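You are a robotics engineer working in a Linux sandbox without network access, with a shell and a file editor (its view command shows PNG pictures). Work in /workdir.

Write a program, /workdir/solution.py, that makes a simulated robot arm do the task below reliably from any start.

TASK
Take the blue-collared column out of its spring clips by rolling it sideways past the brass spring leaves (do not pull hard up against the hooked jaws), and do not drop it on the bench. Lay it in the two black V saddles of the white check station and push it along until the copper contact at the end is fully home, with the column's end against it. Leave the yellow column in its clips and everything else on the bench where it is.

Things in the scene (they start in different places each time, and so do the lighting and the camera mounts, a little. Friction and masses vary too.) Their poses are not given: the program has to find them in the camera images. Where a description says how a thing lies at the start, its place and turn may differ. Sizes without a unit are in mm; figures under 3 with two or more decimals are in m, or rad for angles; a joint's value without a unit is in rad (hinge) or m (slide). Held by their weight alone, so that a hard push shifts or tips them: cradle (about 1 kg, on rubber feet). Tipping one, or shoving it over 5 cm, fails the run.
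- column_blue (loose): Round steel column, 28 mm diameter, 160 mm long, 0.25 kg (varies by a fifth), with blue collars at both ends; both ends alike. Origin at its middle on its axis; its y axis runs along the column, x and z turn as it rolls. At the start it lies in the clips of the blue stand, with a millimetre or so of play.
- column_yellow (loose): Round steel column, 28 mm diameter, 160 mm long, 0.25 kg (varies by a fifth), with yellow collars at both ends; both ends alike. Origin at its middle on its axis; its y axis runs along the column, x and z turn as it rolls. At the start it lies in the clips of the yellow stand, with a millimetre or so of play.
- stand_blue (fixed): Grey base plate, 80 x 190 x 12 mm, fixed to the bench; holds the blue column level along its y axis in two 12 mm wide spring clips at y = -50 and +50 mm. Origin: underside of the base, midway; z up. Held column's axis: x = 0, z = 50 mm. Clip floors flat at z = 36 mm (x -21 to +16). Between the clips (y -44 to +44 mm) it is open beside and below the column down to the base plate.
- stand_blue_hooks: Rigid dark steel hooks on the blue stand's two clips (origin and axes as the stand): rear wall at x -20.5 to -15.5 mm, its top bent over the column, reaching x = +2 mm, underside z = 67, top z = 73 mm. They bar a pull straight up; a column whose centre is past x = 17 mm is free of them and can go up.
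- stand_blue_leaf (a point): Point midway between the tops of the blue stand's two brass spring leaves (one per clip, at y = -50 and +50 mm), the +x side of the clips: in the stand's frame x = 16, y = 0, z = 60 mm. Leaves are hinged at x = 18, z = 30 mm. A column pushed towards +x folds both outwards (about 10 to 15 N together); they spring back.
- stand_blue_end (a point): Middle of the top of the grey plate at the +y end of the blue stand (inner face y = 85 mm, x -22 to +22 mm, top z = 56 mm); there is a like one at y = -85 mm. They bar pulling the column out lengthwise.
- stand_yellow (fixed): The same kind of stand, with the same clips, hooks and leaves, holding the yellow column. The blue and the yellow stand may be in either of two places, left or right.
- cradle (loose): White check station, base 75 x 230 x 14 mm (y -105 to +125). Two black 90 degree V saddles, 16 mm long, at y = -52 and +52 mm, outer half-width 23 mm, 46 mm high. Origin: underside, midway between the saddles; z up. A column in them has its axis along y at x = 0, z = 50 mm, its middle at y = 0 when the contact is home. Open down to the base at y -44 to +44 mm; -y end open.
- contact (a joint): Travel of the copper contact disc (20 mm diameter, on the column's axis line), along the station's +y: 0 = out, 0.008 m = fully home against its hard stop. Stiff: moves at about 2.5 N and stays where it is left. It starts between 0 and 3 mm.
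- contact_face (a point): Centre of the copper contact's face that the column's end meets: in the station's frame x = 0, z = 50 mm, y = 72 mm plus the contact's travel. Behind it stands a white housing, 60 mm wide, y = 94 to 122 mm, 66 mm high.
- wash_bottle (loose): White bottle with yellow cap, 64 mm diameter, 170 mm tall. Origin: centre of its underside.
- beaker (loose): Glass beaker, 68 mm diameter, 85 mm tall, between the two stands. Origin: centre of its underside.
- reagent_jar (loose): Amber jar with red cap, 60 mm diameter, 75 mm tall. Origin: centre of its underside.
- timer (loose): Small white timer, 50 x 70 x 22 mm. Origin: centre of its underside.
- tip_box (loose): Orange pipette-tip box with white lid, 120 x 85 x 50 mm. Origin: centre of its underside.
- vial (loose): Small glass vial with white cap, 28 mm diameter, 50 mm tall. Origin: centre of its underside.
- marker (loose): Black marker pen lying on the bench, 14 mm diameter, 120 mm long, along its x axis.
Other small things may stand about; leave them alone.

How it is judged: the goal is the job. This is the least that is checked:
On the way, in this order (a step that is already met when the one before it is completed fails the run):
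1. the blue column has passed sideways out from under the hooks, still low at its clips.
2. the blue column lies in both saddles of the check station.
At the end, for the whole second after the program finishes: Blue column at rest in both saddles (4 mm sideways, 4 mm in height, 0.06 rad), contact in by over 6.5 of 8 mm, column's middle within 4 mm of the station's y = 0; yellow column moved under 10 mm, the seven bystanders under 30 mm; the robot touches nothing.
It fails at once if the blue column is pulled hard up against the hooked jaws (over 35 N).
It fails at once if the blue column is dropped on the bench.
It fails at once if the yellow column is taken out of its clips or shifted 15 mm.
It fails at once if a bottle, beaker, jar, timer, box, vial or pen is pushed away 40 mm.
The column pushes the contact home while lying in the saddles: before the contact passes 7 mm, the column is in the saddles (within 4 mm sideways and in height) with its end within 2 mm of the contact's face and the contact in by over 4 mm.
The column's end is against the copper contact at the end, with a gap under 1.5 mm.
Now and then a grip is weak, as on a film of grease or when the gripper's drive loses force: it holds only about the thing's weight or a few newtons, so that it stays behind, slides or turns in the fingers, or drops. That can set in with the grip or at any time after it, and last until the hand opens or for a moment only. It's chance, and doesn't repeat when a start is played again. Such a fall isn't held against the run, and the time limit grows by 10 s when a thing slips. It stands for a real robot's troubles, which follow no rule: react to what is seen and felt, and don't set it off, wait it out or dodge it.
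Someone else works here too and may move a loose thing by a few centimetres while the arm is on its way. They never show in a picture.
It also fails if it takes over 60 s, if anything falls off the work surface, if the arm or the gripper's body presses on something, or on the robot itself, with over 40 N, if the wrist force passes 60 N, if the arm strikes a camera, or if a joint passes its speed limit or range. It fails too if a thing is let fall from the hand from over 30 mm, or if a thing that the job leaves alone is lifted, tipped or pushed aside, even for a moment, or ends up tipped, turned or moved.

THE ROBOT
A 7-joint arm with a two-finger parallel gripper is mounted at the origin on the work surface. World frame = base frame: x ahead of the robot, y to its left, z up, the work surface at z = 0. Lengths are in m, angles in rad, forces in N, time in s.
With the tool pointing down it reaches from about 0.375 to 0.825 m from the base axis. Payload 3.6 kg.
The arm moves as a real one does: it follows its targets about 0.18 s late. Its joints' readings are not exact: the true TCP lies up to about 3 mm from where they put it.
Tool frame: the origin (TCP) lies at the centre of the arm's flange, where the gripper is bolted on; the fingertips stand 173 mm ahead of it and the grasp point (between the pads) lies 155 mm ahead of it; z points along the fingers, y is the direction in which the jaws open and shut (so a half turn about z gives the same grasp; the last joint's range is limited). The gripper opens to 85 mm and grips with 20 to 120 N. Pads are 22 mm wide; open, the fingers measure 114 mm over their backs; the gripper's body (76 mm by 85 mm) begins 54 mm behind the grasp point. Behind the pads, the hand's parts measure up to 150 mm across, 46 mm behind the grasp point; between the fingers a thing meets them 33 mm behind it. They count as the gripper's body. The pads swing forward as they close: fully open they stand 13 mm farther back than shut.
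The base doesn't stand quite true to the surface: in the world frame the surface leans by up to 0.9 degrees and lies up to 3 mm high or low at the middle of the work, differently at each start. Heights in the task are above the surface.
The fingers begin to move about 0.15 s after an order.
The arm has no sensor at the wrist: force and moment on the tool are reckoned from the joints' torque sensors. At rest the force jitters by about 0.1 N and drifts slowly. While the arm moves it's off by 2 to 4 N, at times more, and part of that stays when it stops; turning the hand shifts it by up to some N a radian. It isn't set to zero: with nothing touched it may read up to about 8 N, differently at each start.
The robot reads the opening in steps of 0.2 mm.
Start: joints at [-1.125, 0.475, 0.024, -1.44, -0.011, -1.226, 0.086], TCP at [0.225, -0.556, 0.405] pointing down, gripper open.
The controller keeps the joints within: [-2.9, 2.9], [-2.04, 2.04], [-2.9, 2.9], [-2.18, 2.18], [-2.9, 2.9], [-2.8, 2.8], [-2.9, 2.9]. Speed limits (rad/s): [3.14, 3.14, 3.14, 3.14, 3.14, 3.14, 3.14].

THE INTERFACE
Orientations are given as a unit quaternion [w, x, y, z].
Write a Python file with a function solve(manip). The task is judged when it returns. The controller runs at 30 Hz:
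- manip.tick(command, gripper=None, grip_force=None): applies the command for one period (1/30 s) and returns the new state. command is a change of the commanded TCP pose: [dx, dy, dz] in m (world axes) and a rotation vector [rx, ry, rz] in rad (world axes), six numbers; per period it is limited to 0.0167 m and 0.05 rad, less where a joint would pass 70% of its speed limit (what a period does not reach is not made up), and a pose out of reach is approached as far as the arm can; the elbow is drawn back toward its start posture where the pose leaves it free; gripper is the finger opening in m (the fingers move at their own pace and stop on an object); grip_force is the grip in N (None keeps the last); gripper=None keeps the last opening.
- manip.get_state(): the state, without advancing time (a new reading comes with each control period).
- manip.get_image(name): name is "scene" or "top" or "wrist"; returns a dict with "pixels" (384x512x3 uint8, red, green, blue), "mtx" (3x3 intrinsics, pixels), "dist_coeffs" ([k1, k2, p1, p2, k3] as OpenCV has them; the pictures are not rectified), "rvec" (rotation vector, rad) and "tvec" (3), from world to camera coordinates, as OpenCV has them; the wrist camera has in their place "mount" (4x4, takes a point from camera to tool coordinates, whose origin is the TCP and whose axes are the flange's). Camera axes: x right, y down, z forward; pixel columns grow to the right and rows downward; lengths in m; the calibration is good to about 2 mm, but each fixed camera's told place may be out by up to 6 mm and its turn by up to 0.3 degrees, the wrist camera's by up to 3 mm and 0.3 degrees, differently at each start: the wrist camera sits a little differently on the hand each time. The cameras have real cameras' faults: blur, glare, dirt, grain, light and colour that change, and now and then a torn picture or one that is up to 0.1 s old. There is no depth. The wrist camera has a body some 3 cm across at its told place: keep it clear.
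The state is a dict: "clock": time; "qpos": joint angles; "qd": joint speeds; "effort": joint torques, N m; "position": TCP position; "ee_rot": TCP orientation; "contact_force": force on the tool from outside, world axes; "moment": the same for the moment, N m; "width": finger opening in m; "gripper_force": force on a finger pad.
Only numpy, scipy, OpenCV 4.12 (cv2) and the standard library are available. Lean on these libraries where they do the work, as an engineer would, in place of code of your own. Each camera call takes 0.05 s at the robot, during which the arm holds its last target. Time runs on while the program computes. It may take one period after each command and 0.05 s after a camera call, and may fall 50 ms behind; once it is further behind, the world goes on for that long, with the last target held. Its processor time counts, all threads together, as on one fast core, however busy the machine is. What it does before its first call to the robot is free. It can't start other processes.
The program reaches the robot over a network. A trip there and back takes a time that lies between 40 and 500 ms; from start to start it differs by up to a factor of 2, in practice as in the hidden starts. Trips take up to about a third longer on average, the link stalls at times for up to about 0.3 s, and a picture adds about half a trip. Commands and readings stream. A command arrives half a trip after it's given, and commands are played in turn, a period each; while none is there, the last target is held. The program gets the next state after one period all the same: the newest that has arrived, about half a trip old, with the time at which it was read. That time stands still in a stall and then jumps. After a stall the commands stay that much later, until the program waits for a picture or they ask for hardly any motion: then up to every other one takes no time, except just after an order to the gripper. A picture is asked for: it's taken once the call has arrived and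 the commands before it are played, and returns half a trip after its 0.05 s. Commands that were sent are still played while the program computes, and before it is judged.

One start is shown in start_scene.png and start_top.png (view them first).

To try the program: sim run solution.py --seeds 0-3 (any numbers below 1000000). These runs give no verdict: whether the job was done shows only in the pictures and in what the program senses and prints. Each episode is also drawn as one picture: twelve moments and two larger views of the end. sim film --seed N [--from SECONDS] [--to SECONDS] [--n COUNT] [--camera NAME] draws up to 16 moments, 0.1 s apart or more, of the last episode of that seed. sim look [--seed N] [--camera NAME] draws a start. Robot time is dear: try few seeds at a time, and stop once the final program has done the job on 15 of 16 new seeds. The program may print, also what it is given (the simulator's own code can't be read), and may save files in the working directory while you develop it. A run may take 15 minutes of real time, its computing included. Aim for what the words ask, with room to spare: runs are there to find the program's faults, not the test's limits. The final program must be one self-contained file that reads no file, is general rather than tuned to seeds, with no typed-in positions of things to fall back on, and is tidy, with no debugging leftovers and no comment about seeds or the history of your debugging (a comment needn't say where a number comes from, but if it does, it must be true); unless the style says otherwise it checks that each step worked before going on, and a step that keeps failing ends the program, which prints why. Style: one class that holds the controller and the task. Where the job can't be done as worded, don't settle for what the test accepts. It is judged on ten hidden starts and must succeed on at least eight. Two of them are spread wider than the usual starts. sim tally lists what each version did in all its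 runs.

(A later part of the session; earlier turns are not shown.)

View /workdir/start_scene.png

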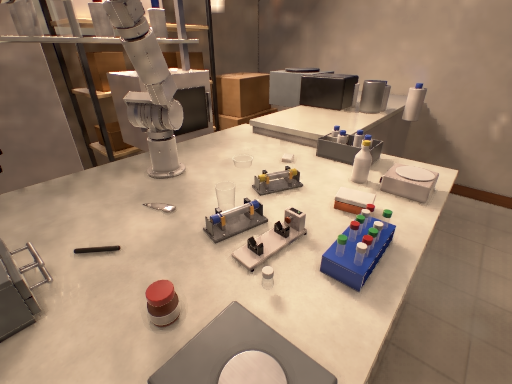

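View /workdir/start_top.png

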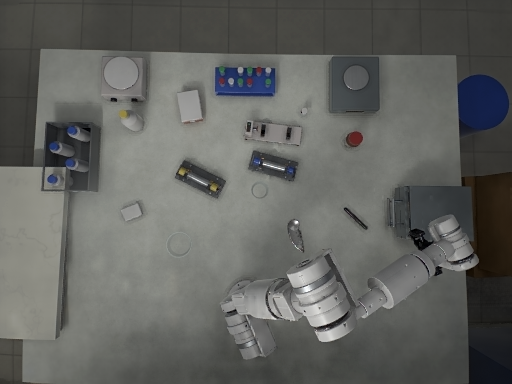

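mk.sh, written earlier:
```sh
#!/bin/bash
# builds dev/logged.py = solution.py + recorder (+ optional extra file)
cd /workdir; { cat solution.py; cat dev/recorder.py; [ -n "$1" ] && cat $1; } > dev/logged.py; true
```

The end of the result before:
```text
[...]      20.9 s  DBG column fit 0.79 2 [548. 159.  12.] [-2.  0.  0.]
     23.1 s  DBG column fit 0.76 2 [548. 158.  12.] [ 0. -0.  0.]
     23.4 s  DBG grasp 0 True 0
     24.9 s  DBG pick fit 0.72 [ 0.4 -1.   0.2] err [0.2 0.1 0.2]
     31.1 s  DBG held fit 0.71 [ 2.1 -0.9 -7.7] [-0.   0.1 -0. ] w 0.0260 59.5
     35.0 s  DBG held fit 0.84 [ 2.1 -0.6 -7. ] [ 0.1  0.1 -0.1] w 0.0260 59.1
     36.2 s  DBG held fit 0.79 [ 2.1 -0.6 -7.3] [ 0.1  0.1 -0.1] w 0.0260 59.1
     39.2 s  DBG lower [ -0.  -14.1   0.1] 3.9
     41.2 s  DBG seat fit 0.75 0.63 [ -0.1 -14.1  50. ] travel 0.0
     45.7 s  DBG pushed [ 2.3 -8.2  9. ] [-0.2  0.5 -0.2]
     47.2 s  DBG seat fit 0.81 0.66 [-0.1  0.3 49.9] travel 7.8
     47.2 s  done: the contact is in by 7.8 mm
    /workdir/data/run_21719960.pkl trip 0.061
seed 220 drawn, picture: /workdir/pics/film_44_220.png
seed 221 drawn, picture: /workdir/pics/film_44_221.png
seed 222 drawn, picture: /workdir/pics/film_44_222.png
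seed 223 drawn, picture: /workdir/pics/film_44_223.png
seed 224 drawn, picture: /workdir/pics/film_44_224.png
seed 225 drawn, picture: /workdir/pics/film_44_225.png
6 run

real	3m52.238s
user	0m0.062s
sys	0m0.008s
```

```bash
cd /workdir && cat -n solution.py | sed -n 1,420p
```

```bash
cd /workdir && cat -n solution.py | sed -n '421,$p'
```

```bash
cd /workdir && cat dev/mk.sh dev/inject.py dev/inject2.py dev/over.py; ls dev data | head -120; sim tally
```

```text
     1	"""Move the blue column from its spring clips to the check station and push the contact home.
     2	
     3	The top camera gives first guesses. The wrist camera gives the poses that the arm acts on, by
     4	laying the edges of a model of each thing on the picture. Moves near things stop on force.
     5	
     6	All poses are 4x4 matrices. The "hand" frame sits at the grasp point with z up, x across the
     7	jaws and y towards the wrist camera, so that it is also the pose of a squarely held column.
     8	"""
     9	from collections import deque, namedtuple
    10	from itertools import chain, product
    11	
    12	import cv2
    13	import numpy as np
    14	from scipy.optimize import least_squares
    15	from scipy.spatial.transform import Rotation
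    16	
    17	MM = 1e-3
    18	DEG = np.pi / 180
    19	PERIOD = 1 / 30
    20	
    21	
    22	# ---------------------------------------------------------------------------- poses
    23	
    24	def pose(position=(0, 0, 0), rotvec=(0, 0, 0)):
    25	    T = np.eye(4)
    26	    T[:3, :3] = Rotation.from_rotvec(np.ravel(rotvec)).as_matrix()
    27	    T[:3, 3] = np.ravel(position)
    28	    return T
    29	
    30	
    31	def shift(x=0, y=0, z=0):
    32	    """A translation given in mm."""
    33	    return pose(np.array([x, y, z]) * MM)
    34	
    35	
    36	def apply(T, points):
    37	    return points @ T[:3, :3].T + T[:3, 3]
    38	
    39	
    40	def relative(frame, T):
    41	    return np.linalg.solve(frame, T)
    42	
    43	
    44	def place_in(frame, T):
    45	    """Position of T in the frame, in mm."""
    46	    return relative(frame, T)[:3, 3] / MM
    47	
    48	
    49	def rotvec_of(T):
    50	    return Rotation.from_matrix(T[:3, :3]).as_rotvec()
    51	
    52	
    53	def heading(T):
    54	    return np.arctan2(-T[0, 1], T[1, 1])
    55	
    56	
    57	def level(T, height=None):
    58	    """The upright pose with T's place and heading, at another height if one is given."""
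    59	    return pose((T[0, 3], T[1, 3], T[2, 3] if height is None else height), (0, 0, heading(T)))
    60	
    61	
    62	def skew_between(a, b):
    63	    """Angle between the y axes of two poses, whichever way they point."""
    64	    return np.arccos(min(abs(a[:3, 1] @ b[:3, 1]), 1))
    65	
    66	
    67	def wrap(angle):
    68	    return (angle + np.pi) % (2 * np.pi) - np.pi
    69	
    70	
    71	def unit(vectors):
    72	    return vectors / np.maximum(np.linalg.norm(vectors, axis=-1, keepdims=True), 1e-12)
    73	
    74	
    75	HALF_TURN = pose(rotvec=(0, 0, np.pi))
    76	TOOL_TO_HAND = np.array([[0, 1, 0, 0], [1, 0, 0, 0], [0, 0, -1, 0.155], [0, 0, 0, 1]])
    77	
    78	
    79	# ---------------------------------------------------------------------------- models, in mm
    80	
    81	# A finish is (brightness, blueness); a hidden one only blocks the view.
    82	WHITE, GREY, STEEL, DARK = (0.8, 0), (0.4, 0), (0.45, 0), (0.1, 0)
    83	BLUE, COPPER, HIDDEN = (0.4, 1), (0.6, -1), (np.nan, np.nan)
    84	
    85	PALE_RIM = 0.7 * MM  # round parts look washed out for this far inside their outline
    86	
    87	Solid = namedtuple("Solid", "planes corners points tangents faces smooth finish")
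    88	
    89	
    90	def prism(outline, y0, y1, finish, smooth=False):
    91	    """A convex (x, z) outline drawn out along y, with sample points along its edges."""
    92	    a = np.insert(np.array(outline, float), 1, 0, axis=1) * MM
    93	    b = np.roll(a, -1, axis=0)
    94	    n = len(a)
    95	    normals = unit(np.cross(b - a, (0, 1, 0)))
    96	    normals *= np.sign(np.sum(normals * (a - a.mean(0)), axis=1))[:, None]
    97	    ends = np.sort([y0, y1]) * MM
    98	    planes = np.vstack([np.c_[normals, np.sum(normals * a, axis=1)],
    99	                        (0, -1, 0, -ends[0]), (0, 1, 0, ends[1])])
   100	    low, high = np.outer(ends, (0, 1, 0))
   101	    points, tangents, faces = [], [], []
   102	    for i in range(n):
   103	        for p, q, other_face in ((a[i] + low, a[i] + high, (i - 1) % n),
   104	                                 (a[i] + low, b[i] + low, n), (a[i] + high, b[i] + high, n + 1)):
   105	            length = np.linalg.norm(q - p)
   106	            count = int(np.ceil(length / (4 * MM if length > 50 * MM else 2 * MM)))
   107	            points += [p + (q - p) * (k + 0.5) / count for k in range(count)]
   108	            tangents += [unit(q - p)] * count
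   109	            faces += [(i, other_face)] * count
   110	    faces = np.array(faces)
   111	    return Solid(planes, np.vstack([a + low, a + high]), np.array(points), np.array(tangents),
   112	                 faces, (faces[:, 1] < n) & smooth, finish)
   113	
   114	
   115	def box(x0, x1, y0, y1, z0, z1, finish):
   116	    return prism([(x0, z0), (x1, z0), (x1, z1), (x0, z1)], y0, y1, finish)
   117	
   118	
   119	def rod(radius, y0, y1, finish):
   120	    angles = np.arange(32) * np.pi / 16
   121	    return prism(radius * np.c_[np.cos(angles), np.sin(angles)], y0, y1, finish, smooth=True)
   122	
   123	
   124	def saddle(y):
   125	    return [box(-23, 23, y - 8, y + 8, 14, 28, DARK)] + [part for s in (-1, 1) for part in (
   126	        box(s * 15, s * 23, y - 8, y + 8, 28, 39.8, DARK),
   127	        prism([(s * 2, 32.2), (s * 17.6, 47.8), (s * 22, 43.4), (s * 6.4, 27.8)],
   128	              y - 8, y + 8, DARK))]
   129	
   130	
   131	def gripper_model(width):
   132	    """Rough outline of palm and fingers in the hand frame."""
   133	    half = width / MM / 2
   134	    tip = -19 + 13 * (width / 0.085) ** 2
   135	    return [box(-45, 45, -18, 18, 58, 110, HIDDEN)] + [part for s in (-1, 1) for part in (
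   136	        box(s * (half - 1), s * (half + 16), -13, 13, tip, 45, HIDDEN),
   137	        box(s * (half - 4), s * 70, -17, 17, tip + 40, 95, HIDDEN))]
   138	
   139	
   140	COLUMN = [rod(14, -70, 70, STEEL)] + [part for s in (-1, 1) for part in (
   141	    rod(14.2, s * 49.7, s * 54.8, BLUE), rod(14.2, s * 58.3, s * 79.6, BLUE),
   142	    rod(14.1, s * 79.6, s * 79.65, HIDDEN))]  # the end faces change colour with the viewpoint
   143	STAND = [box(-34.7, 44.7, -94.7, 94.7, 1, 11, GREY)] + [part for s in (-1, 1) for part in (
   144	    box(-22, 22, s * 85, s * 89, 11, 56, GREY),
   145	    box(-21, 21, s * 44, s * 56, 11, 30, GREY),
   146	    box(-20.5, -15.5, s * 44, s * 56, 30, 67, (0.12, 0)),
   147	    box(-20.5, 2, s * 44, s * 56, 67, 73, (0.12, 0)),
   148	    box(13.8, 17.7, s * 44.5, s * 55.5, 30, 61, COPPER))]
   149	STATION = [box(-37.5, 37.5, -105, 125, 4, 14, WHITE), box(-30, 30, 94, 122, 14, 66, WHITE),
   150	           box(-20, 20, 102.2, 118, 66.6, 67, DARK)] + saddle(-52) + saddle(52)
   151	CONTACT = [rod(10, 0, 4, COPPER), rod(5, 4, 22, STEEL)]  # origin on its face
   152	
   153	
   154	def overlap(first, second):
   155	    """Whether two placed models share any space, judged by the points along their edges."""
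   156	    for (model, T), (other, U) in ((first, second), (second, first)):
   157	        points = apply(relative(U, T), np.vstack([solid.points for solid in model]))
   158	        if any(np.all(points @ s.planes[:, :3].T < s.planes[:, 3], axis=1).any() for s in other):
   159	            return True
   160	    return False
   161	
   162	
   163	def spots(xs, ys, z):
   164	    return [(x * MM, y * MM, z * MM) for x in xs for y in ys]
   165	
   166	
   167	# A pattern lists (channel, spots that are high in it, spots that are low).
   168	STAND_PATTERN = [
   169	    (0, spots((-50, 50), (-80, -40, 0, 40, 80), 0) + spots((-25, 0, 25), (-108, 108), 0),
   170	     spots((-29, 29), (-85, -60, -30, 0, 30, 60, 85), 12)),
   171	    (1, spots((-6, 6), (-72, -64, 64, 72), 55),
   172	     spots((-26, 26), (-68, 0, 68), 12) + spots((0,), (-95, -35, 0, 35, 95), 55))]
   173	STATION_PATTERN = [
   174	    (0, spots((-18, 0, 18), (-92, -76, -24, 0, 26), 14) + spots((-33, 33), (-52, 0, 52), 14)
   175	     + spots((-22, 22), (78,), 14) + spots((-26, 26), (110,), 66)
   176	     + spots((-14, 0, 14), (97,), 66) + spots((-14, 0, 14), (123,), 66),
   177	     spots((-18, -6, 6, 18), (-52, 52), 40) + spots((-15, -5, 4), (107, 113), 66))]
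   178	LOOSE_HEIGHT = 32  # between that of a column on the bench and one in the clips or saddles
   179	COLUMN_PATTERN = [
   180	    (1, spots((-6, 6), (-73, -64, 64, 73), LOOSE_HEIGHT),
   181	     spots((-24, 24), (-68, 68), LOOSE_HEIGHT)
   182	     + spots((0,), (-96, -36, -18, 0, 18, 36, 96), LOOSE_HEIGHT))]
   183	
   184	
   185	# ---------------------------------------------------------------------------- vision
   186	
   187	SPANS = (12, 7, 4, 2)  # pixels searched for an edge in the successive rounds of a fit
   188	
   189	View = namedtuple("View", "channels camera mtx dist blockers")
   190	
   191	
   192	def make_view(image, camera, blockers=()):
   193	    """Brightness and blueness, balanced so that the bench is a neutral grey of brightness one."""
   194	    rgb = image["pixels"]
   195	    median = cv2.medianBlur(rgb, 3)
   196	    rgb = np.where(cv2.absdiff(rgb, median) > 50, median, rgb).astype(np.float32)
   197	    rgb = cv2.GaussianBlur(rgb, (0, 0), 0.7)
   198	    rgb /= np.maximum(np.median(rgb[40:250:4, 60:450:4].reshape(-1, 3), axis=0), 1)
   199	    channels = np.array([rgb.mean(2), rgb[..., 2] - (rgb[..., 0] + rgb[..., 1]) / 2])
   200	    return View(channels, camera, np.array(image["mtx"], float),
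   201	                np.array(image["dist_coeffs"], float), list(blockers))
   202	
   203	
   204	def project(view, points):
   205	    """Pixels of world points; cv2.projectPoints is too slow for whole grids of them."""
   206	    c = (points - view.camera[:3, 3]) @ view.camera[:3, :3]
   207	    x, y = (c[..., i] / np.maximum(c[..., 2], 0.01) for i in (0, 1))
   208	    r2 = np.minimum(x * x + y * y, 1.2)
   209	    k1, k2, p1, p2, k3 = view.dist
   210	    radial = 1 + r2 * (k1 + r2 * (k2 + r2 * k3))
   211	    u = x * radial + 2 * p1 * x * y + p2 * (r2 + 2 * x * x)
   212	    v = y * radial + 2 * p2 * x * y + p1 * (r2 + 2 * y * y)
   213	    return np.stack([u, v], -1) * np.diag(view.mtx)[:2] + view.mtx[:2, 2]
   214	
   215	
   216	def sample(image, pixels):
   217	    return cv2.remap(image, pixels.astype(np.float32), None, cv2.INTER_LINEAR,
   218	                     borderMode=cv2.BORDER_CONSTANT, borderValue=np.nan)
   219	
   220	
   221	def search(view, pattern, around, reach, turn, cell, others=()):
   222	    """Poses near `around` at which the pattern matches the picture, best first.
   223	
   224	    It tries steps of `cell` within `reach` (x, y) and turns about z within `turn`.
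   225	    """
   226	    channels = view.channels.copy()
   227	    for model, T in view.blockers + list(others):
   228	        for solid in model:
   229	            hull = cv2.convexHull(np.rint(project(view, apply(T, solid.corners))).astype(np.int32))
   230	            for channel in channels:
   231	                cv2.fillConvexPoly(channel, hull, np.nan)
   232	    margin = int(0.135 / cell) + 1
   233	    half = np.rint(np.array(reach) / cell).astype(int)
   234	    rows, cols = 2 * half + 1
   235	    x, y = np.meshgrid(*(cell * np.arange(-h - margin, h + margin + 1) for h in half),
   236	                       indexing="ij")
   237	    layers = {}
   238	    for channel, high, low in pattern:
   239	        for z in {spot[2] for spot in high + low}:
   240	            grid = apply(around, np.stack([x, y, np.full_like(x, z)], -1))
   241	            value = sample(channels[channel], project(view, grid))
   242	            layers[channel, z] = np.nan_to_num(np.array([value * 0 + 1, value, value ** 2]))
   243	
   244	    def moments(channel, group, angle):
   245	        cells = np.rint(apply(pose(rotvec=(0, 0, angle)), np.array(group)) / cell).astype(int)
   246	        total = np.zeros((3, rows, cols), np.float32)
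   247	        for (i, j, _), spot in zip(cells + margin, group):
   248	            total += layers[channel, spot[2]][:, i:i + rows, j:j + cols]
   249	        return total
   250	
   251	    def correlation(channel, high, low, angle):
   252	        a, b = moments(channel, high, angle), moments(channel, low, angle)
   253	        n, total, squares = a + b + 1e-6
   254	        spread = np.maximum(squares - total ** 2 / n, 0) + n * 0.015 ** 2
   255	        in_sight = a[0] * b[0] / n
   256	        whole = len(high) * len(low) / (len(high) + len(low))
   257	        return (a[1] - a[0] * total / n) / np.sqrt(spread * (0.75 * in_sight + 0.25 * whole))
   258	
   259	    angles = np.linspace(-turn, turn, 2 * int(turn * 0.05 / cell) + 1)
   260	    scores = np.array([sum(correlation(*part, angle) for part in pattern) for angle in angles])
   261	    best, found = scores.max(0) / len(pattern), []
   262	    while len(found) < 3 and best.max() > 0.5:
   263	        i, j = np.unravel_index(best.argmax(), best.shape)
   264	        found.append(around @ pose((*(cell * ((i, j) - half)), 0),
   265	                                   (0, 0, angles[scores[:, i, j].argmax()])))
   266	        cv2.circle(best, (int(j), int(i)), int(0.06 / cell), 0, -1)
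   267	    return found
   268	
   269	
   270	def cast(eye, targets, bodies):
   271	    """Where each ray from the eye first meets a body (1 = at its target), and the finish there."""
   272	    depth = np.full(len(targets), np.inf)
   273	    finish = np.tile(WHITE, (len(targets), 1))
   274	    for model, T in bodies:
   275	        origin = (eye - T[:3, 3]) @ T[:3, :3]
   276	        rays = ((targets - eye) @ T[:3, :3]).T
   277	        for solid in model:
   278	            slope = solid.planes[:, :3] @ rays
   279	            meet = (solid.planes[:, 3] - solid.planes[:, :3] @ origin)[:, None] / (slope + 1e-12)
   280	            enter = np.where(slope < 0, meet, 0).max(0)
   281	            hit = (enter < np.where(slope < 0, np.inf, meet).min(0)) & (enter < depth)
   282	            depth[hit] = enter[hit]
   283	            finish[hit] = solid.finish
   284	    return depth, finish
   285	
   286	
   287	def expected_edges(view, model, T, others):
   288	    """The model's edge points that should show, with pixel normal, channel and sign of the step."""
   289	    eye = view.camera[:3, 3]
   290	    local_eye = (eye - T[:3, 3]) @ T[:3, :3]
   291	    points, tangents, rims = [], [], []
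   292	    for solid in model:
   293	        facing = (solid.planes[:, :3] @ local_eye > solid.planes[:, 3])[solid.faces].sum(1)
   294	        keep = ((facing == 1) | ((facing == 2) & ~solid.smooth)) & (solid.finish is not HIDDEN)
   295	        points.append(solid.points[keep])
   296	        tangents.append(solid.tangents[keep])
   297	        rims.append(solid.smooth[keep] * PALE_RIM)
   298	    points = np.vstack(points)
   299	    world = apply(T, points)
   300	    tangents = np.vstack(tangents) @ T[:3, :3].T
   301	    across = unit(np.cross(world - eye, tangents)) * 0.5 * MM
   302	    depth, finish = cast(eye, np.vstack([world, world + across, world - across]),
   303	                         [(model, T)] + list(others) + view.blockers)
   304	    _, ahead, behind = np.split(finish, 3)
   305	    step = ahead - behind
   306	    channel = (np.abs(step[:, 1]) > 0.5).astype(int)
   307	    step = step[np.arange(len(step)), channel]
   308	    pixels = project(view, world)
   309	    normals = unit(project(view, world + tangents * MM) - pixels) @ np.array([[0, 1], [-1, 0]])
   310	    normals *= np.sign(np.sum(normals * (project(view, world + across) - pixels), axis=1))[:, None]
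   311	    inside = np.all((pixels > 4) & (pixels < np.array(view.channels.shape[:0:-1]) - 5), axis=1)
   312	    keep = inside & (depth[:len(points)] > 0.997) & (np.abs(step) > 0.3)
   313	    points = points - unit(points * (1, 0, 1)) * np.concatenate(rims)[:, None]
   314	    return points[keep], normals[keep], channel[keep], np.sign(step[keep])
   315	
   316	
   317	def find_edges(view, pixels, normals, channel, sign, span):
   318	    """Offset of the best step within `span` pixels along each normal, and its strength."""
   319	    offsets = np.arange(-span - 1, span + 1.1, 0.5)
   320	    lines = pixels[:, None] + normals[:, None] * offsets[:, None]
   321	    along = normals[:, None, ::-1] * (1, -1)
   322	    brightness, blueness = (sum(sample(image, lines + k * along) for k in (-1, 0, 1)) / 3
   323	                            for image in view.channels)
   324	    profile = np.where(channel[:, None], blueness, brightness) * sign[:, None]
   325	    slope = np.nan_to_num(profile[:, 2:] - profile[:, :-2])
   326	    left, middle, right = slope[:, :-2], slope[:, 1:-1], slope[:, 2:]
   327	    offsets = offsets[2:-2]
   328	    peaks = np.where((middle >= left) & (middle > right), middle, 0)
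   329	    best = np.arange(len(pixels)), np.argmax(peaks / (1 + (offsets / span) ** 2), axis=1)
   330	    curvature = np.maximum(2 * middle[best] - left[best] - right[best], 1e-6)
   331	    fraction = np.clip((right[best] - left[best]) / (2 * curvature), -0.5, 0.5)
   332	    return offsets[best[1]] + 0.5 * fraction, peaks[best]
   333	
   334	
   335	def fit(view, model, prior, leeway, others=(), spans=SPANS):
   336	    """The pose that lays the model's edges on the picture's, and the share of them that agree.
   337	
   338	    `leeway` is how far it is expected to lie from the prior: mm along and degrees about x, y, z.
   339	    """
   340	    sigma = np.array(leeway) * np.repeat([MM, DEG], 3)
   341	
   342	    def moved(x):
   343	        return prior @ pose(*np.split(x * sigma, 2))
   344	
   345	    def misses(x):
   346	        return np.sum((project(view, apply(moved(x), points)) - found) * normals, axis=1)
   347	
   348	    def residuals(x):
   349	        miss = misses(x) / (span / 4)
   350	        return np.r_[0.5 * weight * np.sign(miss) * np.sqrt(np.log1p(miss ** 2)), x]
   351	
   352	    x = np.zeros(6)
   353	    for span in spans:
   354	        points, normals, channel, sign = expected_edges(view, model, moved(x), others)
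   355	        if len(points) < 15:
   356	            return moved(x), 0.0
   357	        pixels = project(view, apply(moved(x), points))
   358	        offset, strength = find_edges(view, pixels, normals, channel, sign, span)
   359	        found = pixels + normals * offset[:, None]
   360	        weight = np.clip(strength / max(np.median(strength), 0.02), 0, 1)
   361	        x = least_squares(residuals, x, method="lm", xtol=1e-3, ftol=1e-3, max_nfev=60).x
   362	    return moved(x), float(np.mean((np.abs(misses(x)) < 1.2) & (weight > 0.4)))
   363	
   364	
   365	def best_fit(view, model, priors, leeway, others=(), spans=SPANS):
   366	    return max((fit(view, model, prior, leeway, others, spans) for prior in priors),
   367	               key=lambda result: result[1], default=(None, 0.0))
   368	
   369	
   370	def ways_to_lie(view, match):
   371	    """Column poses along the line of sight of a match: on the bench, raised, or leaning."""
   372	    eye, middle = view.camera[:3, 3], apply(match, np.array([0, 0, LOOSE_HEIGHT * MM]))
   373	    return [pose(eye + (middle - eye) * (eye[2] - height * MM) / (eye[2] - middle[2]),
   374	                 rotvec_of(match)) @ pose(rotvec=(tilt * DEG, 0, 0))
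   375	            for height, tilt in ((14, 0), (55, 0), (35, -15), (35, 15))]
   376	
   377	
   378	# ---------------------------------------------------------------------------- the task
   379	
   380	WORKSPACE, WORKSPACE_REACH = shift(x=540), (0.30, 0.58)  # middle and half-size of the search
   381	GOOD_FIT = 0.55       # share of edges that must agree for a pose to be believed
   382	AXIS_HEIGHT = 50      # mm, of the column in the clips and in the saddles
   383	CLEAR_OF_HOOKS = 20   # mm sideways; the column is free past 17
   384	LAY_SHORT = 14        # mm short of home, which keeps the column's end off the contact
   385	OVERTRAVEL = 0.5      # mm of push past home
   386	MOST_GIVE = 22        # mm by which the hand may lag its target in a push
   387	YIELD = 0.25          # mm per newton across a push
   388	HOVER = 0.2           # m, height of the grasp point at which the fingers clear the bottle
   389	CARRY = 122           # mm, height at which the carried column clears the beaker
   390	MOST_TWIST = 165 * DEG  # of the last joint
   391	OPENING = 0.046       # m; a wider hand could brush the things beside the column
   392	FIRM, LIGHT = 60, 30  # N of grip
   393	
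   394	
   395	def is_in_reach(T):
   396	    return 0.3 < np.hypot(*T[:2, 3]) < 0.85
   397	
   398	
   399	class ColumnTask:
   400	    """Controller and task. A step returns whether it worked; RuntimeError gives up the job."""
   401	
   402	    def __init__(self, manip):
   403	        self.manip = manip
   404	        self.states = deque([manip.get_state()] * 5, maxlen=5)
   405	        self.target = self.hand  # the hand pose commanded so far
   406	        self.trims = 0           # how often the target has been checked against the arm
   407	        self.unloaded = self.force  # what the force reads when nothing is touched
   408	        self.trip = np.inf       # least time seen for a trip over the link
   409	        self.stand = self.station = self.column = None
   410	        self.held = None         # the column's pose in the hand while it is gripped
   411	        self.jaw = 0.0           # mm across the hand at which the camera sees a gripped column
   412	        self.travel = 0.0        # mm by which the contact is in
   413	
   414	    # ------------------------------------------------------------------------ arm
   415	
   416	    @property
   417	    def state(self):
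   418	        return self.states[-1]
   419	
   420	    @property
```

```text
   421	    def hand(self):
   422	        turn = Rotation.from_quat(self.state["ee_rot"], scalar_first=True)
   423	        return pose(self.state["position"], turn.as_rotvec()) @ TOOL_TO_HAND
   424	
   425	    @property
   426	    def force(self):
   427	        return np.mean([state["contact_force"] for state in list(self.states)[-3:]], axis=0)
   428	
   429	    @property
   430	    def load(self):
   431	        return np.linalg.norm(self.force - self.unloaded)
   432	
   433	    def report(self, text):
   434	        print(f"{self.state['clock']:5.1f} s  {text}")
   435	
   436	    def tick(self, target, **gripper):
   437	        old, new = (T @ np.linalg.inv(TOOL_TO_HAND) for T in (self.target, target))
   438	        command = np.r_[new[:3, 3] - old[:3, 3], rotvec_of(new @ np.linalg.inv(old))]
   439	        self.states.append(self.manip.tick(command, **gripper))
   440	        self.target = target
   441	
   442	    def wait(self, least, done, most=1.0):
   443	        """Hold still for `least` seconds at the robot, then for up to `most` until done()."""
   444	        start = self.state["clock"] + self.trip + least
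   445	        while self.state["clock"] < start or not (done() or self.state["clock"] > start + most):
   446	            self.tick(self.target)
   447	
   448	    def is_steady(self, key, rate):
   449	        spread = np.linalg.norm(np.ptp([state[key] for state in self.states], axis=0))
   450	        return spread < rate * (self.state["clock"] - self.states[0]["clock"])
   451	
   452	    def settle(self):
   453	        self.wait(0.3, lambda: self.is_steady("position", 5 * MM))
   454	
   455	    def trim(self):
   456	        """Bring the remembered target in line with where the arm rests when it touches nothing."""
   457	        self.states.append(self.manip.get_state())
   458	        self.trims += 1
   459	        error = relative(self.target, self.hand)
   460	        share = 1 if np.linalg.norm(error[:3, 3]) > 6 * MM else 1 / self.trims
   461	        self.target = self.target @ pose(share * error[:3, 3], share * rotvec_of(error))
   462	
   463	    @staticmethod
   464	    def twist(hand):
   465	        """The turn of the tool from pointing away from the base, which the last joint makes."""
   466	        return wrap(heading(hand) + np.pi / 2 - np.arctan2(hand[1, 3], hand[0, 3]))
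   467	
   468	    def facing(self, column):
   469	        """Of the two ways to hold the column, the one that suits the station and the last joint."""
   470	        return min((column, column @ HALF_TURN),
   471	                   key=lambda T: abs(self.twist(T) - self.twist(self.station))
   472	                   + 10 * (abs(self.twist(T)) > MOST_TWIST))
   473	
   474	    def move(self, goal, speed, limit):
   475	        """Go straight to the goal. Stop and return False if the load on the hand grows past
   476	        `limit` newtons or the held column is lost."""
   477	        start, limit = self.target, max(limit, self.load + 8)
   478	        step = goal[:3, 3] - start[:3, 3]
   479	        turn = rotvec_of(goal @ np.linalg.inv(start))
   480	        if abs(turn[2] - (self.twist(goal) - self.twist(start))) > 1.25 * np.pi:
   481	            turn *= 1 - 2 * np.pi / np.linalg.norm(turn)  # the last joint needs the long way round
   482	        length = np.linalg.norm(step)
   483	        duration = 1.5 * max(length / speed, np.linalg.norm(turn) / 1.4, np.sqrt(length))
   484	        for u in np.linspace(0, 1, int(duration / PERIOD) + 2)[1:]:
   485	            u = u * u * (3 - 2 * u)
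   486	            self.tick(pose(start[:3, 3] + u * step, u * turn) @ pose(rotvec=rotvec_of(start)))
   487	            if self.has_lost_column():
   488	                return False
   489	            if self.load > limit:
   490	                self.halt()
   491	                return False
   492	        return True
   493	
   494	    def halt(self):
   495	        """Take the target, which runs ahead of the arm, straight back to where the arm is."""
   496	        back = (self.hand[:3, 3] - self.target[:3, 3]) / MM
   497	        count = int(np.linalg.norm(back) / 10) + 1
   498	        for _ in range(count):
   499	            self.tick(shift(*back / count) @ self.target)
   500	
   501	    def travel_to(self, goal, speed=0.35):
   502	        """Move through space that should be free, rising first if the goal is higher."""
   503	        rise = (goal[2, 3] - self.target[2, 3]) / MM
   504	        for leg in [shift(z=rise) @ self.target, goal] if rise > 20 else [goal]:
   505	            if not self.move(leg, speed, limit=25) and not self.has_lost_column():
   506	                raise RuntimeError("the hand met something on its way")
   507	
   508	    def press(self, direction, distance, speed, limit, unloaded=None):
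   509	        """Push at up to `speed` mm/s until the hand has really moved `distance` mm, since the
   510	        joints give under load. Stop early at `limit` newtons along the push.
   511	
   512	        Given the force reading of the unloaded hand, it yields across the push so that the column
   513	        does not jam in the saddles, but not so far up that it leaves them.
   514	        """
   515	        start, origin, rest = self.target, self.hand[:3, 3], self.force
   516	        across = np.eye(3) - np.outer(direction, direction)
   517	        ahead, aside, lag = 0, np.zeros(3), self.trip + 0.5
   518	        while ahead < distance + MOST_GIVE and (rest - self.force) @ direction < limit:
   519	            moved = (self.hand[:3, 3] - origin) / MM
   520	            left = distance - moved @ direction
   521	            if left <= 0:
   522	                break
   523	            link_is_live = self.state["clock"] > self.states[-3]["clock"]
   524	            period = PERIOD if link_is_live else 0
   525	            ahead += np.clip(left / lag, 4, speed) * period
   526	            if unloaded is not None:
   527	                aside += across @ (YIELD * (self.force - unloaded) - moved) / lag * period
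   528	                aside = np.clip(aside, (-4, -4, 0), (4, 4, 0.8))
   529	            self.tick(shift(*direction * ahead + aside) @ start)
   530	
   531	    def release(self):
   532	        self.held = None
   533	        self.tick(self.target, gripper=OPENING)
   534	        self.wait(0.1, lambda: self.state["width"] > OPENING - 3 * MM)
   535	
   536	    def grip(self, force):
   537	        """Close on the column, again if the grip feels weak; say if it is between the fingers."""
   538	        for again in (False, True):
   539	            if again:
   540	                self.report("the grip is weak: gripping again")
   541	                self.release()
   542	            self.tick(self.target, gripper=0.0, grip_force=force)
   543	            self.wait(0.3, lambda: self.state["width"] < 0.035 and self.is_steady("width", 5 * MM))
   544	            if not self.grip_is_weak():
   545	                break
   546	        return 0.024 < self.state["width"] < 0.033
   547	
   548	    def grip_is_weak(self):
   549	        return self.state["width"] > 0.024 and self.state["gripper_force"] < LIGHT / 2
   550	
   551	    def has_lost_column(self):
   552	        return self.held is not None and self.state["width"] < 0.02
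   553	
   554	    # ------------------------------------------------------------------------ seeing
   555	
   556	    def picture(self, name):
   557	        asked = self.state["clock"]
   558	        image = self.manip.get_image(name)
   559	        self.states.append(self.manip.get_state())
   560	        self.trip = min(self.trip, max(self.state["clock"] - asked - 0.05, 0.06) / 1.5)
   561	        return image
   562	
   563	    def top_view(self):
   564	        image = self.picture("top")
   565	        return make_view(image, np.linalg.inv(pose(image["tvec"], image["rvec"])))
   566	
   567	    def look(self, touching=False):
   568	        """A wrist view with the arm at rest; it is taken again if the arm was still swaying."""
   569	        self.settle()
   570	        if not touching:
   571	            self.unloaded = self.force
   572	        for _ in range(3):
   573	            before = self.hand
   574	            image = self.picture("wrist")
   575	            if np.linalg.norm(place_in(before, self.hand)) < 1.5:
   576	                break
   577	        camera = self.hand @ relative(TOOL_TO_HAND, image["mount"])
   578	        return make_view(image, camera, [(gripper_model(self.state["width"]), self.hand)])
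   579	
   580	    def fixtures(self):
   581	        return [(STAND, self.stand), (STATION, self.station)]
   582	
   583	    def overviews(self):
   584	        """Wrist views from high over the middle and the sides of the arm's reach."""
   585	        for bearing in (0, -0.55, 0.55):
   586	            self.travel_to(pose(rotvec=(0, 0, bearing)) @ shift(x=560, z=320))
   587	            yield self.look()
   588	
   589	    def hunt(self, name, pattern, turn, inspect, *views):
   590	        """Inspect the likeliest places in the given views, then in overviews, until it is found."""
   591	        for view in chain(views, self.overviews()):
   592	            for guess in search(view, pattern, WORKSPACE, WORKSPACE_REACH, turn, 4.5 * MM)[:2]:
   593	                if is_in_reach(guess) and inspect(guess):
   594	                    return
   595	        raise RuntimeError(f"the {name} was not found")
   596	
   597	    def inspect_station(self, guess):
   598	        self.travel_to(level(guess, HOVER - 0.02))
   599	        for _ in range(2):
   600	            view = self.look()
   601	            near = search(view, STATION_PATTERN, guess, (0.06, 0.06), 20 * DEG, 2 * MM)[:1]
   602	            station, quality = best_fit(view, STATION, near, (5, 5, 5, 0.5, 0.5, 3))
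   603	            self.report(f"DBG station fit {quality:.2f}")
   604	            if quality > GOOD_FIT:
   605	                self.station = station
   606	                self.trim()
   607	                return True
   608	        return False
   609	
   610	    def inspect_stand(self, guess):
   611	        """Place the stand by its column, whose colour no shadow can mimic. Both ways round are
   612	        tried, to tell the side with the leaves from the side with the hooks."""
   613	        self.travel_to(level(self.facing(guess), HOVER))
   614	        for _ in range(2):
   615	            view = self.look()
   616	            options = []
   617	            for near in search(view, STAND_PATTERN, guess, (0.03, 0.03), 12 * DEG, 2 * MM)[:1]:
   618	                for prior in (near, near @ HALF_TURN):
   619	                    column, blue = fit(view, COLUMN, prior @ shift(z=AXIS_HEIGHT),
   620	                                       (5, 5, 5, 0.5, 0.01, 3), [(STAND, prior)], (16,) + SPANS)
   621	                    stand = column @ shift(z=-AXIS_HEIGHT)
   622	                    _, grey = fit(view, STAND, stand, (0.5, 1, 0.5, 0.1, 0.3, 0.1),
   623	                                  [(COLUMN, column)], (4, 2))
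   624	                    self.report(f"DBG stand fit {grey:.2f} {blue:.2f}")
   625	                    if blue > GOOD_FIT and blue + grey > 2 * GOOD_FIT:
   626	                        options.append((grey + blue, stand, column))
   627	            if options:
   628	                _, self.stand, self.column = max(options, key=lambda option: option[0])
   629	                self.trim()
   630	                return True
   631	        return False
   632	
   633	    def inspect_column(self, guess):
   634	        """Look down on a column that has got away, until it is known to lie still."""
   635	        last, misses = None, 0
   636	        for _ in range(7):
   637	            self.travel_to(level(self.facing(guess), HOVER + 0.07 if last is None else HOVER))
   638	            view = self.look()
   639	            near = search(view, COLUMN_PATTERN, level(self.target, 0), (0.32, 0.2), 90 * DEG,
   640	                          4 * MM)[:2]
   641	            column, quality = best_fit(view, COLUMN, [T for T in near for T in ways_to_lie(view, T)],
   642	                                       (6, 6, 10, 6, 0.01, 4), self.fixtures())
   643	            self.report(f"DBG column fit {quality:.2f} {len(near)} {(column[:3,3]/MM).round() if near else 0} {(rotvec_of(column)/DEG).round() if near else 0}")
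   644	            if quality > GOOD_FIT:
   645	                self.column = column
   646	                if last is not None and np.linalg.norm(place_in(last, column)[:2]) < 4:
   647	                    return True
   648	                guess = last = column
   649	            else:
   650	                misses += 1
   651	                if not near or misses > 1:
   652	                    return False
   653	                guess, last = near[0], None
   654	            if not is_in_reach(guess):
   655	                return False
   656	        return False
   657	
   658	    def see_held(self, view):
   659	        """Update the column's pose in the hand, which changes if it slips."""
   660	        expected = self.hand @ self.held
   661	        column, quality = fit(view, COLUMN, expected, (2, 3, 1, 0.3, 0.01, 0.5), self.fixtures())
   662	        if quality < GOOD_FIT + 0.1:
   663	            slips = [column] + [expected @ pose((0, 0, -sink * MM), (tilt * DEG, 0, 0))
   664	                                for sink in (0, 10) for tilt in (-25, -10, 0, 10, 25)]
   665	            column, quality = best_fit(view, COLUMN, slips, (1, 15, 8, 10, 0.01, 0.5),
   666	                                       self.fixtures(), (24, 14, 8, 4, 2))
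   667	        self.report(f"DBG held fit {quality:.2f} {place_in(self.hand, column).round(1)} {(rotvec_of(relative(self.hand, column))/DEG).round(1)} w {self.state['width']:.4f} {self.state['gripper_force']:.1f}")
   668	        self.column = column if quality > GOOD_FIT else expected
   669	        self.held = relative(self.hand, self.column)
   670	        return quality > GOOD_FIT
   671	
   672	    def see_station(self, view):
   673	        """Update the station's pose with the column in sight; it may have been moved."""
   674	        column = [(COLUMN, self.column)]
   675	        station, quality = fit(view, STATION, self.station, (3, 3, 0.7, 0.15, 0.1, 1), column)
   676	        if quality < GOOD_FIT + 0.15:
   677	            near = search(view, STATION_PATTERN, self.station, (0.06, 0.06), 20 * DEG, 2 * MM,
   678	                          column)
   679	            station, quality = best_fit(view, STATION, [self.station] + near,
   680	                                        (5, 5, 0.7, 0.15, 0.1, 4), column)
   681	        self.report(f"DBG station fit {quality:.2f} {place_in(self.station, station).round(1)} {(rotvec_of(relative(self.station, station))/DEG).round(1)}")
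   682	        if quality > GOOD_FIT:
   683	            self.station = station
   684	        return quality > GOOD_FIT
   685	
   686	    def see_in_saddles(self):
   687	        """Rise from the released column, see that it is seated, and measure it and the contact."""
   688	        self.travel_to(self.seat(y=10, z=45), 0.15)
   689	        for anywhere in (False, True):
   690	            view = self.look()
   691	            if not self.see_station(view):
   692	                continue
   693	            places = range(-28, 1, 4) if anywhere else [min(place_in(self.station, self.column)[1], 0)]
   694	            column, blue = best_fit(view, COLUMN, [self.seat(y=y) for y in places],
   695	                                    (0.5, 3, 0.3, 0.1, 0.01, 0.3), self.fixtures(), (6, 4, 2))
   696	            end = place_in(self.station, column)[1] + 80
   697	            face, copper = fit(view, CONTACT, self.seat(y=max(72 + self.travel, end)),
   698	                               (0.5, 2, 0.1, 0.01, 0.01, 0.01),
   699	                               [(STATION, self.station), (COLUMN, column)], (6, 4, 2))
   700	            self.report(f"DBG seat fit {blue:.2f} {copper:.2f} {place_in(self.station, column).round(1)} travel {place_in(self.station, face)[1] - 72:.1f}")
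   701	            if blue > GOOD_FIT:
   702	                self.column, self.travel = column, place_in(self.station, face)[1] - 72
   703	                return self.is_in_saddles()
   704	        return False
   705	
   706	    def seat(self, x=0, y=0, z=0):
   707	        """The column's pose when it is home, moved by so many mm in the station's frame."""
   708	        return self.station @ shift(x, y, AXIS_HEIGHT + z)
   709	
   710	    def is_in_saddles(self):
   711	        x, y, z = place_in(self.seat(), self.column)
   712	        return (abs(x) < 3 and -30 < y < 4 and abs(z) < 4
   713	                and skew_between(self.station, self.column) < 2.5 * DEG)
   714	
   715	    def is_in_clips(self):
   716	        x, y, z = place_in(self.stand, self.column)
   717	        return (-6 < x < 28 and abs(y) < 15 and abs(z - AXIS_HEIGHT) < 10
   718	                and skew_between(self.stand, self.column) < 15 * DEG)
   719	
   720	    def is_home(self, travel_before):
   721	        """The column touches the contact, which is seen to be in or has stopped all but there."""
   722	        gap = 72 + self.travel - (place_in(self.station, self.column)[1] + 80)
   723	        return gap < 0.8 and (self.travel > 7.3 or min(self.travel, travel_before) > 6.9)
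   724	
   725	    # ------------------------------------------------------------------------ steps
   726	
   727	    def carry_to(self, column, speed, limit):
   728	        """Move the hand so that the held column comes to the given pose."""
   729	        return self.move(column @ np.linalg.inv(self.held), speed, limit)
   730	
   731	    def choose_grasp(self, blocked):
   732	        """Turn the column's frame to face the hand and return the hand's pose in that frame: as
   733	        deep and as near the middle as the bench, the fixtures and the blocked spots allow."""
   734	        usual = self.facing(self.column)
   735	        tips_off_bench = max(21 - place_in(self.station, usual)[2], 0)
   736	        gripper = gripper_model(OPENING)
   737	        options = product((0, 5, 9, 12), (usual, usual @ HALF_TURN), (0, 15, -15, 30, 45))
   738	        for rise, column, along in options:
   739	            grasp = shift(y=along, z=min(tips_off_bench + rise, 18))
   740	            hand = column @ grasp
   741	            if (abs(self.twist(hand)) < MOST_TWIST
   742	                    and all(abs(place_in(hand, spot)[1]) > 25 for spot in blocked)
   743	                    and not any(overlap((gripper, hand), fixture) for fixture in self.fixtures())):
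   744	                self.column = column
   745	                self.report(f"DBG grasp {rise} {column is usual} {along}")
   746	                return grasp
   747	        raise RuntimeError("the column lies where the fingers cannot get round it")
   748	
   749	    def pick(self):
   750	        """Grip the column, after a second look from just above it. If the hand meets something
   751	        on its way down, try another spot along the column."""
   752	        clipped, blocked = self.is_in_clips(), []
   753	        self.tick(self.target, gripper=OPENING)
   754	        while len(blocked) < (1 if clipped else 3):
   755	            grasp = self.choose_grasp(blocked)
   756	            if not clipped:
   757	                self.travel_to(level(self.column @ grasp, HOVER))
   758	            self.travel_to(level(self.column @ grasp, self.station[2, 3] + 0.115), 0.2)
   759	            column, quality = fit(self.look(), COLUMN, self.column, (3, 3, 1.5, 0.3, 0.01, 0.5),
   760	                                  self.fixtures())
   761	            self.report(f"DBG pick fit {quality:.2f} {place_in(self.column, column).round(1)} err {place_in(self.target, self.hand).round(1)}")
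   762	            if quality < GOOD_FIT:
   763	                return False
   764	            if clipped:
   765	                self.stand = column @ relative(self.column, self.stand)
   766	            self.column = column
   767	            self.trim()
   768	            if self.move(column @ grasp, 0.08 if clipped else 0.03, limit=9):
   769	                self.settle()
   770	                return self.hold()
   771	            self.report("the hand met something beside the column")
   772	            blocked.append(column @ grasp)
   773	        return False
   774	
   775	    def hold(self):
   776	        """Grip the column firmly and see how it sits in the hand."""
   777	        if not self.grip(FIRM):
   778	            return False
   779	        self.held = relative(self.hand, self.column)
   780	        self.held[0, 3] = self.jaw * MM
   781	        return self.see_held(self.look(touching=True))
   782	
   783	    def unclip(self):
   784	        """Take the column sideways past the leaves until it is seen to be clear of the hooks."""
   785	        x = place_in(self.stand, self.column)[0]
   786	        for _ in range(2):
   787	            self.press(self.stand[:3, 0], CLEAR_OF_HOOKS - x, speed=30, limit=32)
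   788	            if not self.see_held(self.look(touching=True)) or self.state["width"] > 0.032:
   789	                return False
   790	            x = place_in(self.stand, self.column)[0]
   791	            self.report(f"DBG unclip {place_in(self.stand, self.column).round(1)} {self.force.round(1)}")
   792	            if x > CLEAR_OF_HOOKS - 1.5:
   793	                return True
   794	        return False
   795	
   796	    def take(self):
   797	        """Pick the column up from wherever it lies. If it will not come, or the grip turns weak
   798	        before it is lifted, put it back and try once more from there."""
   799	        if not self.pick():
   800	            return False
   801	        grasp, column = self.target, self.column
   802	        for again in (False, True):
   803	            if again:
   804	                self.report("the column did not come: gripping again")
   805	                self.column = column
   806	                self.release()
   807	                if not self.hold():
   808	                    return False
   809	            if (not self.is_in_clips() or self.unclip()) and not self.grip_is_weak() and self.lift():
   810	                return True
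   811	            if self.has_lost_column():
   812	                return False
   813	            self.move(grasp, 0.04, limit=40)
   814	            self.settle()
   815	        return False
   816	
   817	    def lift(self):
   818	        """Raise the column to carrying height, slowly at first; lower it again if it is caught."""
   819	        low = self.target
   820	        if self.move(shift(z=28) @ low, 0.05, limit=20):
   821	            rise = CARRY - place_in(self.station, self.target @ self.held)[2]
   822	            self.travel_to(shift(z=rise) @ self.target, 0.15)
   823	            return not self.has_lost_column()
   824	        if not self.has_lost_column():
   825	            self.move(low, 0.05, limit=30)
   826	        return False
   827	
   828	    def line_up(self):
   829	        """Hold the column just over the saddles, once two looks agree on where they are."""
   830	        lined_up = False
   831	        for _ in range(6):
   832	            view = self.look()
   833	            if self.has_lost_column():
   834	                return False
   835	            before = self.station
   836	            self.see_held(view)
   837	            if not self.see_station(view):
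   838	                self.travel_to(self.seat(x=-50, z=130), 0.2)  # the column hides less from here
   839	                lined_up = False
   840	            elif lined_up and np.linalg.norm(place_in(before, self.station)) < 4:
   841	                self.jaw = self.held[0, 3] / MM
   842	                return True
   843	            else:
   844	                x, y, z = place_in(self.seat(y=8), self.column)
   845	                if np.hypot(x, y) > 12:
   846	                    self.carry_to(self.seat(y=8, z=max(z, 45)), 0.2, limit=15)
   847	                lined_up = self.carry_to(self.seat(y=8, z=45), 0.1, limit=15)
   848	        raise RuntimeError("the column could not be lined up with the saddles")
   849	
   850	    def lower(self):
   851	        """Lower the column, ever more slowly, and say whether something has taken its weight."""
   852	        for height, speed in ((35, 0.1), (4, 0.035)):
   853	            if not self.carry_to(self.seat(y=-LAY_SHORT, z=height), speed, limit=10):
   854	                return True
   855	        self.settle()
   856	        hanging = self.force[2]
   857	        for height in (-0.5, -2, -3.5):
   858	            self.carry_to(self.seat(y=-LAY_SHORT, z=height), 0.015, limit=20)
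   859	            self.settle()
   860	            self.report(f"DBG lower {place_in(self.seat(), self.hand @ self.held).round(1)} {self.force[2] - hanging:.1f}")
   861	            if self.force[2] - hanging > 2:
   862	                return True
   863	        return False
   864	
   865	    def lay(self):
   866	        """Carry the column to the station and set it down in the saddles, short of the contact."""
   867	        for last_try in (False, True):
   868	            self.travel_to(self.seat(y=10, z=CARRY - AXIS_HEIGHT) @ np.linalg.inv(self.held), 0.25)
   869	            if not self.line_up():
   870	                return False
   871	            touched = self.lower()
   872	            if self.has_lost_column():
   873	                return False
   874	            self.column = self.hand @ self.held
   875	            height = place_in(self.seat(), self.column)[2]
   876	            if (touched and height < 4) or (last_try and height < 25):
   877	                self.release()
   878	                return self.see_in_saddles()
   879	        raise RuntimeError("the column would not go down into the saddles")
   880	
   881	    def push(self):
   882	        """Grip the column where it lies in the saddles and slide it until the contact is home."""
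   883	        along = place_in(self.station, self.column)[1]
   884	        if self.move(self.seat(x=-self.jaw, y=along, z=3), 0.08, limit=10):
   885	            self.settle()
   886	            unloaded = self.force
   887	            if self.grip(LIGHT):
   888	                held = relative(self.hand, self.column)
   889	                rest = self.force
   890	                self.press(self.station[:3, 1], OVERTRAVEL - along, 12, 12, unloaded)
   891	                self.column = self.hand @ held
   892	                self.report(f"DBG pushed {(self.force - rest).round(1)} {place_in(self.seat(), self.column).round(1)}")
   893	        self.release()
   894	        return self.see_in_saddles()
   895	
   896	    def find_column_again(self):
   897	        last_seen = self.column if self.held is None else self.hand @ self.held
   898	        self.release()
   899	        if not self.inspect_column(last_seen):
   900	            self.hunt("column", COLUMN_PATTERN, 90 * DEG, self.inspect_column)
   901	
   902	    def run(self):
   903	        top = self.top_view()
   904	        self.hunt("station", STATION_PATTERN, 180 * DEG, self.inspect_station, top)
   905	        self.hunt("blue stand", STAND_PATTERN, 90 * DEG, self.inspect_stand, top)
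   906	        setbacks = pushes = 0
   907	        while setbacks < 4 and pushes < 5:
   908	            travel_before = self.travel
   909	            if self.is_in_saddles():
   910	                pushes += 1
   911	                worked = self.push()
   912	            else:
   913	                worked = self.take() and self.lay()
   914	            if not worked:
   915	                setbacks += 1
   916	                self.report("the column is not where it should be: looking for it")
   917	                self.find_column_again()
   918	            elif self.is_home(travel_before):
   919	                self.report(f"done: the contact is in by {self.travel:.1f} mm")
   920	                return
   921	        raise RuntimeError("the contact would not go home" if pushes == 5 else
   922	                           "the column could not be brought into the saddles")
   923	
   924	
   925	def solve(manip):
   926	    task = ColumnTask(manip)
   927	    try:
   928	        task.run()
   929	    except RuntimeError as reason:
   930	        task.report(f"gave up: {reason}")
```

```text
#!/bin/bash
# builds dev/logged.py = solution.py + recorder (+ optional extra file)
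cd /workdir; { cat solution.py; cat dev/recorder.py; [ -n "$1" ] && cat $1; } > dev/logged.py; true

import zlib as _z
_S={'done':False}
def HOOK(r,c,k):
    t=r.task
    if 'mode' not in _S: _S['mode']=MODES[_z.crc32(r.pics[0][1]['rvec'].tobytes())%len(MODES)]; print('INJECT',_S['mode'])
    if _S.get('close'):
        _S['close']-=1
        if _S['close']==0 and t.held is not None: k=dict(k,gripper=0.0)
    if _S['done'] or t.held is None: return c,k
    kind,val=_S['mode']; p=place_in(t.stand,t.hand); q=place_in(t.station,t.hand)
    d0,d1=np.hypot(*p[:2]),np.hypot(*q[:2])
    if (kind=='carry' and p[2]>100 and d0/(d0+d1)>val) or (kind=='lift' and p[2]>val):
        _S['done']=True; _S['close']=5; k=dict(k,gripper=0.034); t.report(f'INJECT drop at stand {p.round()} station {q.round()}')
    return c,k
MODES=[('carry',.15),('carry',.4),('carry',.7),('carry',.985),('lift',68),('lift',85)]

import zlib as _z
_S={'done':False}
_cg=ColumnTask.choose_grasp
def _choose(self,b):
    g=_cg(self,b)
    return shift(y=_S['mode'][2]) if self.is_in_clips() else g
ColumnTask.choose_grasp=_choose
def HOOK(r,c,k):
    t=r.task
    if 'mode' not in _S: _S['mode']=MODES[_z.crc32(r.pics[0][1]['rvec'].tobytes())%len(MODES)]; print('INJECT',_S['mode'])
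    if _S.get('close'):
        _S['close']-=1
        if _S['close']==0 and t.held is not None: k=dict(k,gripper=0.0)
    if _S['done'] or t.held is None: return c,k
    w,n,_=_S['mode']; p=place_in(t.stand,t.hand)
    if p[2]>115 and np.hypot(*p[:2])>50:
        _S['done']=True; _S['close']=n; k=dict(k,gripper=w); t.report(f'INJECT slip')
    return c,k
MODES=[(.0279,25,12),(.0279,25,-12),(.029,2,8),(.029,2,-8),(.0281,10,5),(.029,2,0)]
import sys; sys.path[:0]=['dev','.']
import solution as V; from solution import *; from tools import *
def mkview(im,s,snap):
    H=tool_of(V,s)@TOOL_TO_HAND
    return make_view(im,H@shift(x=-float(snap.get('jaw_offset',0)))@relative(TOOL_TO_HAND,im['mount']),[(gripper_model(s['width']),H)]),H
if __name__=='__main__':
    ticks,pics=pickle.load(open(sys.argv[1],'rb')); t0,t1=map(float,sys.argv[2:4]); out=[]
    for n,im,s,pre,post in pics:
        if n!='wrist' or not t0<=s['clock']<=t1: continue
        v,H=mkview(im,s,post); b=[]
        if post['station'] is not None: b.append((STATION,post['station']))
        if post['column'] is not None: b+=[(COLUMN,post['column']),(CONTACT,post['station']@shift(0,72+post['travel'],50))]
        if post['stand'] is not None: b.append((STAND,post['stand']))
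        o=draw(V,im,v,b,k=2,crop=(0,384,100,300) if len(sys.argv)<5 else None).copy(); cv2.putText(o,f"{s['clock']:.1f}",(5,25),0,.8,(0,0,255),2); out.append(o)
    n=5 if len(sys.argv)<5 else 2
    while len(out)%n: out.append(out[0]*0)
    cv2.imwrite('/tmp/a.png',np.vstack([np.hstack(out[i:i+n]) for i in range(0,len(out),n)]))
data:
fits.pkl
probe.pkl
run_21479915.pkl
run_21499167.pkl
run_21499582.pkl
run_21500556.pkl
run_21562184.pkl
run_21562243.pkl
run_21562267.pkl
run_21562380.pkl
run_21581195.pkl
run_21581681.pkl
run_21581909.pkl
run_21582132.pkl
run_21590307.pkl
run_21590575.pkl
run_21590776.pkl
run_21597907.pkl
run_21612934.pkl
run_21613096.pkl
run_21613211.pkl
run_21613515.pkl
run_21628213.pkl
run_21628777.pkl
run_21629778.pkl
run_21629905.pkl
run_21640467.pkl
run_21640686.pkl
run_21668600.pkl
run_21670246.pkl
run_21670763.pkl
run_21671537.pkl
run_21675886.pkl
run_21681747.pkl
run_21683316.pkl
run_21688291.pkl
run_21707050.pkl
run_21707202.pkl
run_21713960.pkl
run_21714099.pkl
run_21716015.pkl
run_21719960.pkl
top
views_0.524_-0.340.pkl
views_0.528_0.280.pkl
views_0.548_-0.308.pkl

dev:
calib.py
coarse.py
collect.py
dump.py
inject.py
inject2.py
logged.py
mk.sh
over.py
plot.py
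probe.py
recorder.py
resid.py
slide.py
t1.py
t2.py
t3.py
t4.py
t5.py
t6.py
t7.py
t8.py
t9.py
tools.py
vision.py
version 1, dev/probe.py: 1 runs, on seeds 0; peak wrist force 1 N, highest fall 0 mm, largest shift of a thing to be left alone 0 mm
version 2, dev/collect.py: 3 runs, on seeds 9,11,35; peak wrist force 2 N, highest fall 0 mm, largest shift of a thing to be left alone 0 mm
version 3, dev/logged.py: 1 runs, on seeds 0; peak wrist force 20 N, highest fall 0 mm, largest shift of a thing to be left alone 0 mm
version 4, dev/logged.py: 3 runs, on seeds 1-3; peak wrist force 20 N, highest fall 0 mm, largest shift of a thing to be left alone 0 mm
version 5, dev/logged.py: 4 runs, on seeds 4,11,21,42; peak wrist force 23 N, highest fall 0 mm, largest shift of a thing to be left alone 0 mm
version 6, dev/logged.py: 8 runs, on seeds 100-107; peak wrist force 24 N, highest fall 0 mm, largest shift of a thing to be left alone 0 mm
version 7, dev/logged.py: 4 runs, on seeds 2,42,104,106; peak wrist force 22 N, highest fall 0 mm, largest shift of a thing to be left alone 0 mm
version 8, dev/logged.py: 6 runs, on seeds 200-205; peak wrist force 61 N, highest fall 92 mm, largest shift of a thing to be left alone 19 mm
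version 9, dev/logged.py: 8 runs, on seeds 203,206-212; peak wrist force 38 N, highest fall 81 mm, largest shift of a thing to be left alone 32 mm
version 10, dev/logged.py: 6 runs, on seeds 220-225; peak wrist force 21 N, highest fall 86 mm, largest shift of a thing to be left alone 0 mm
The program as it stands hasn't run.
```

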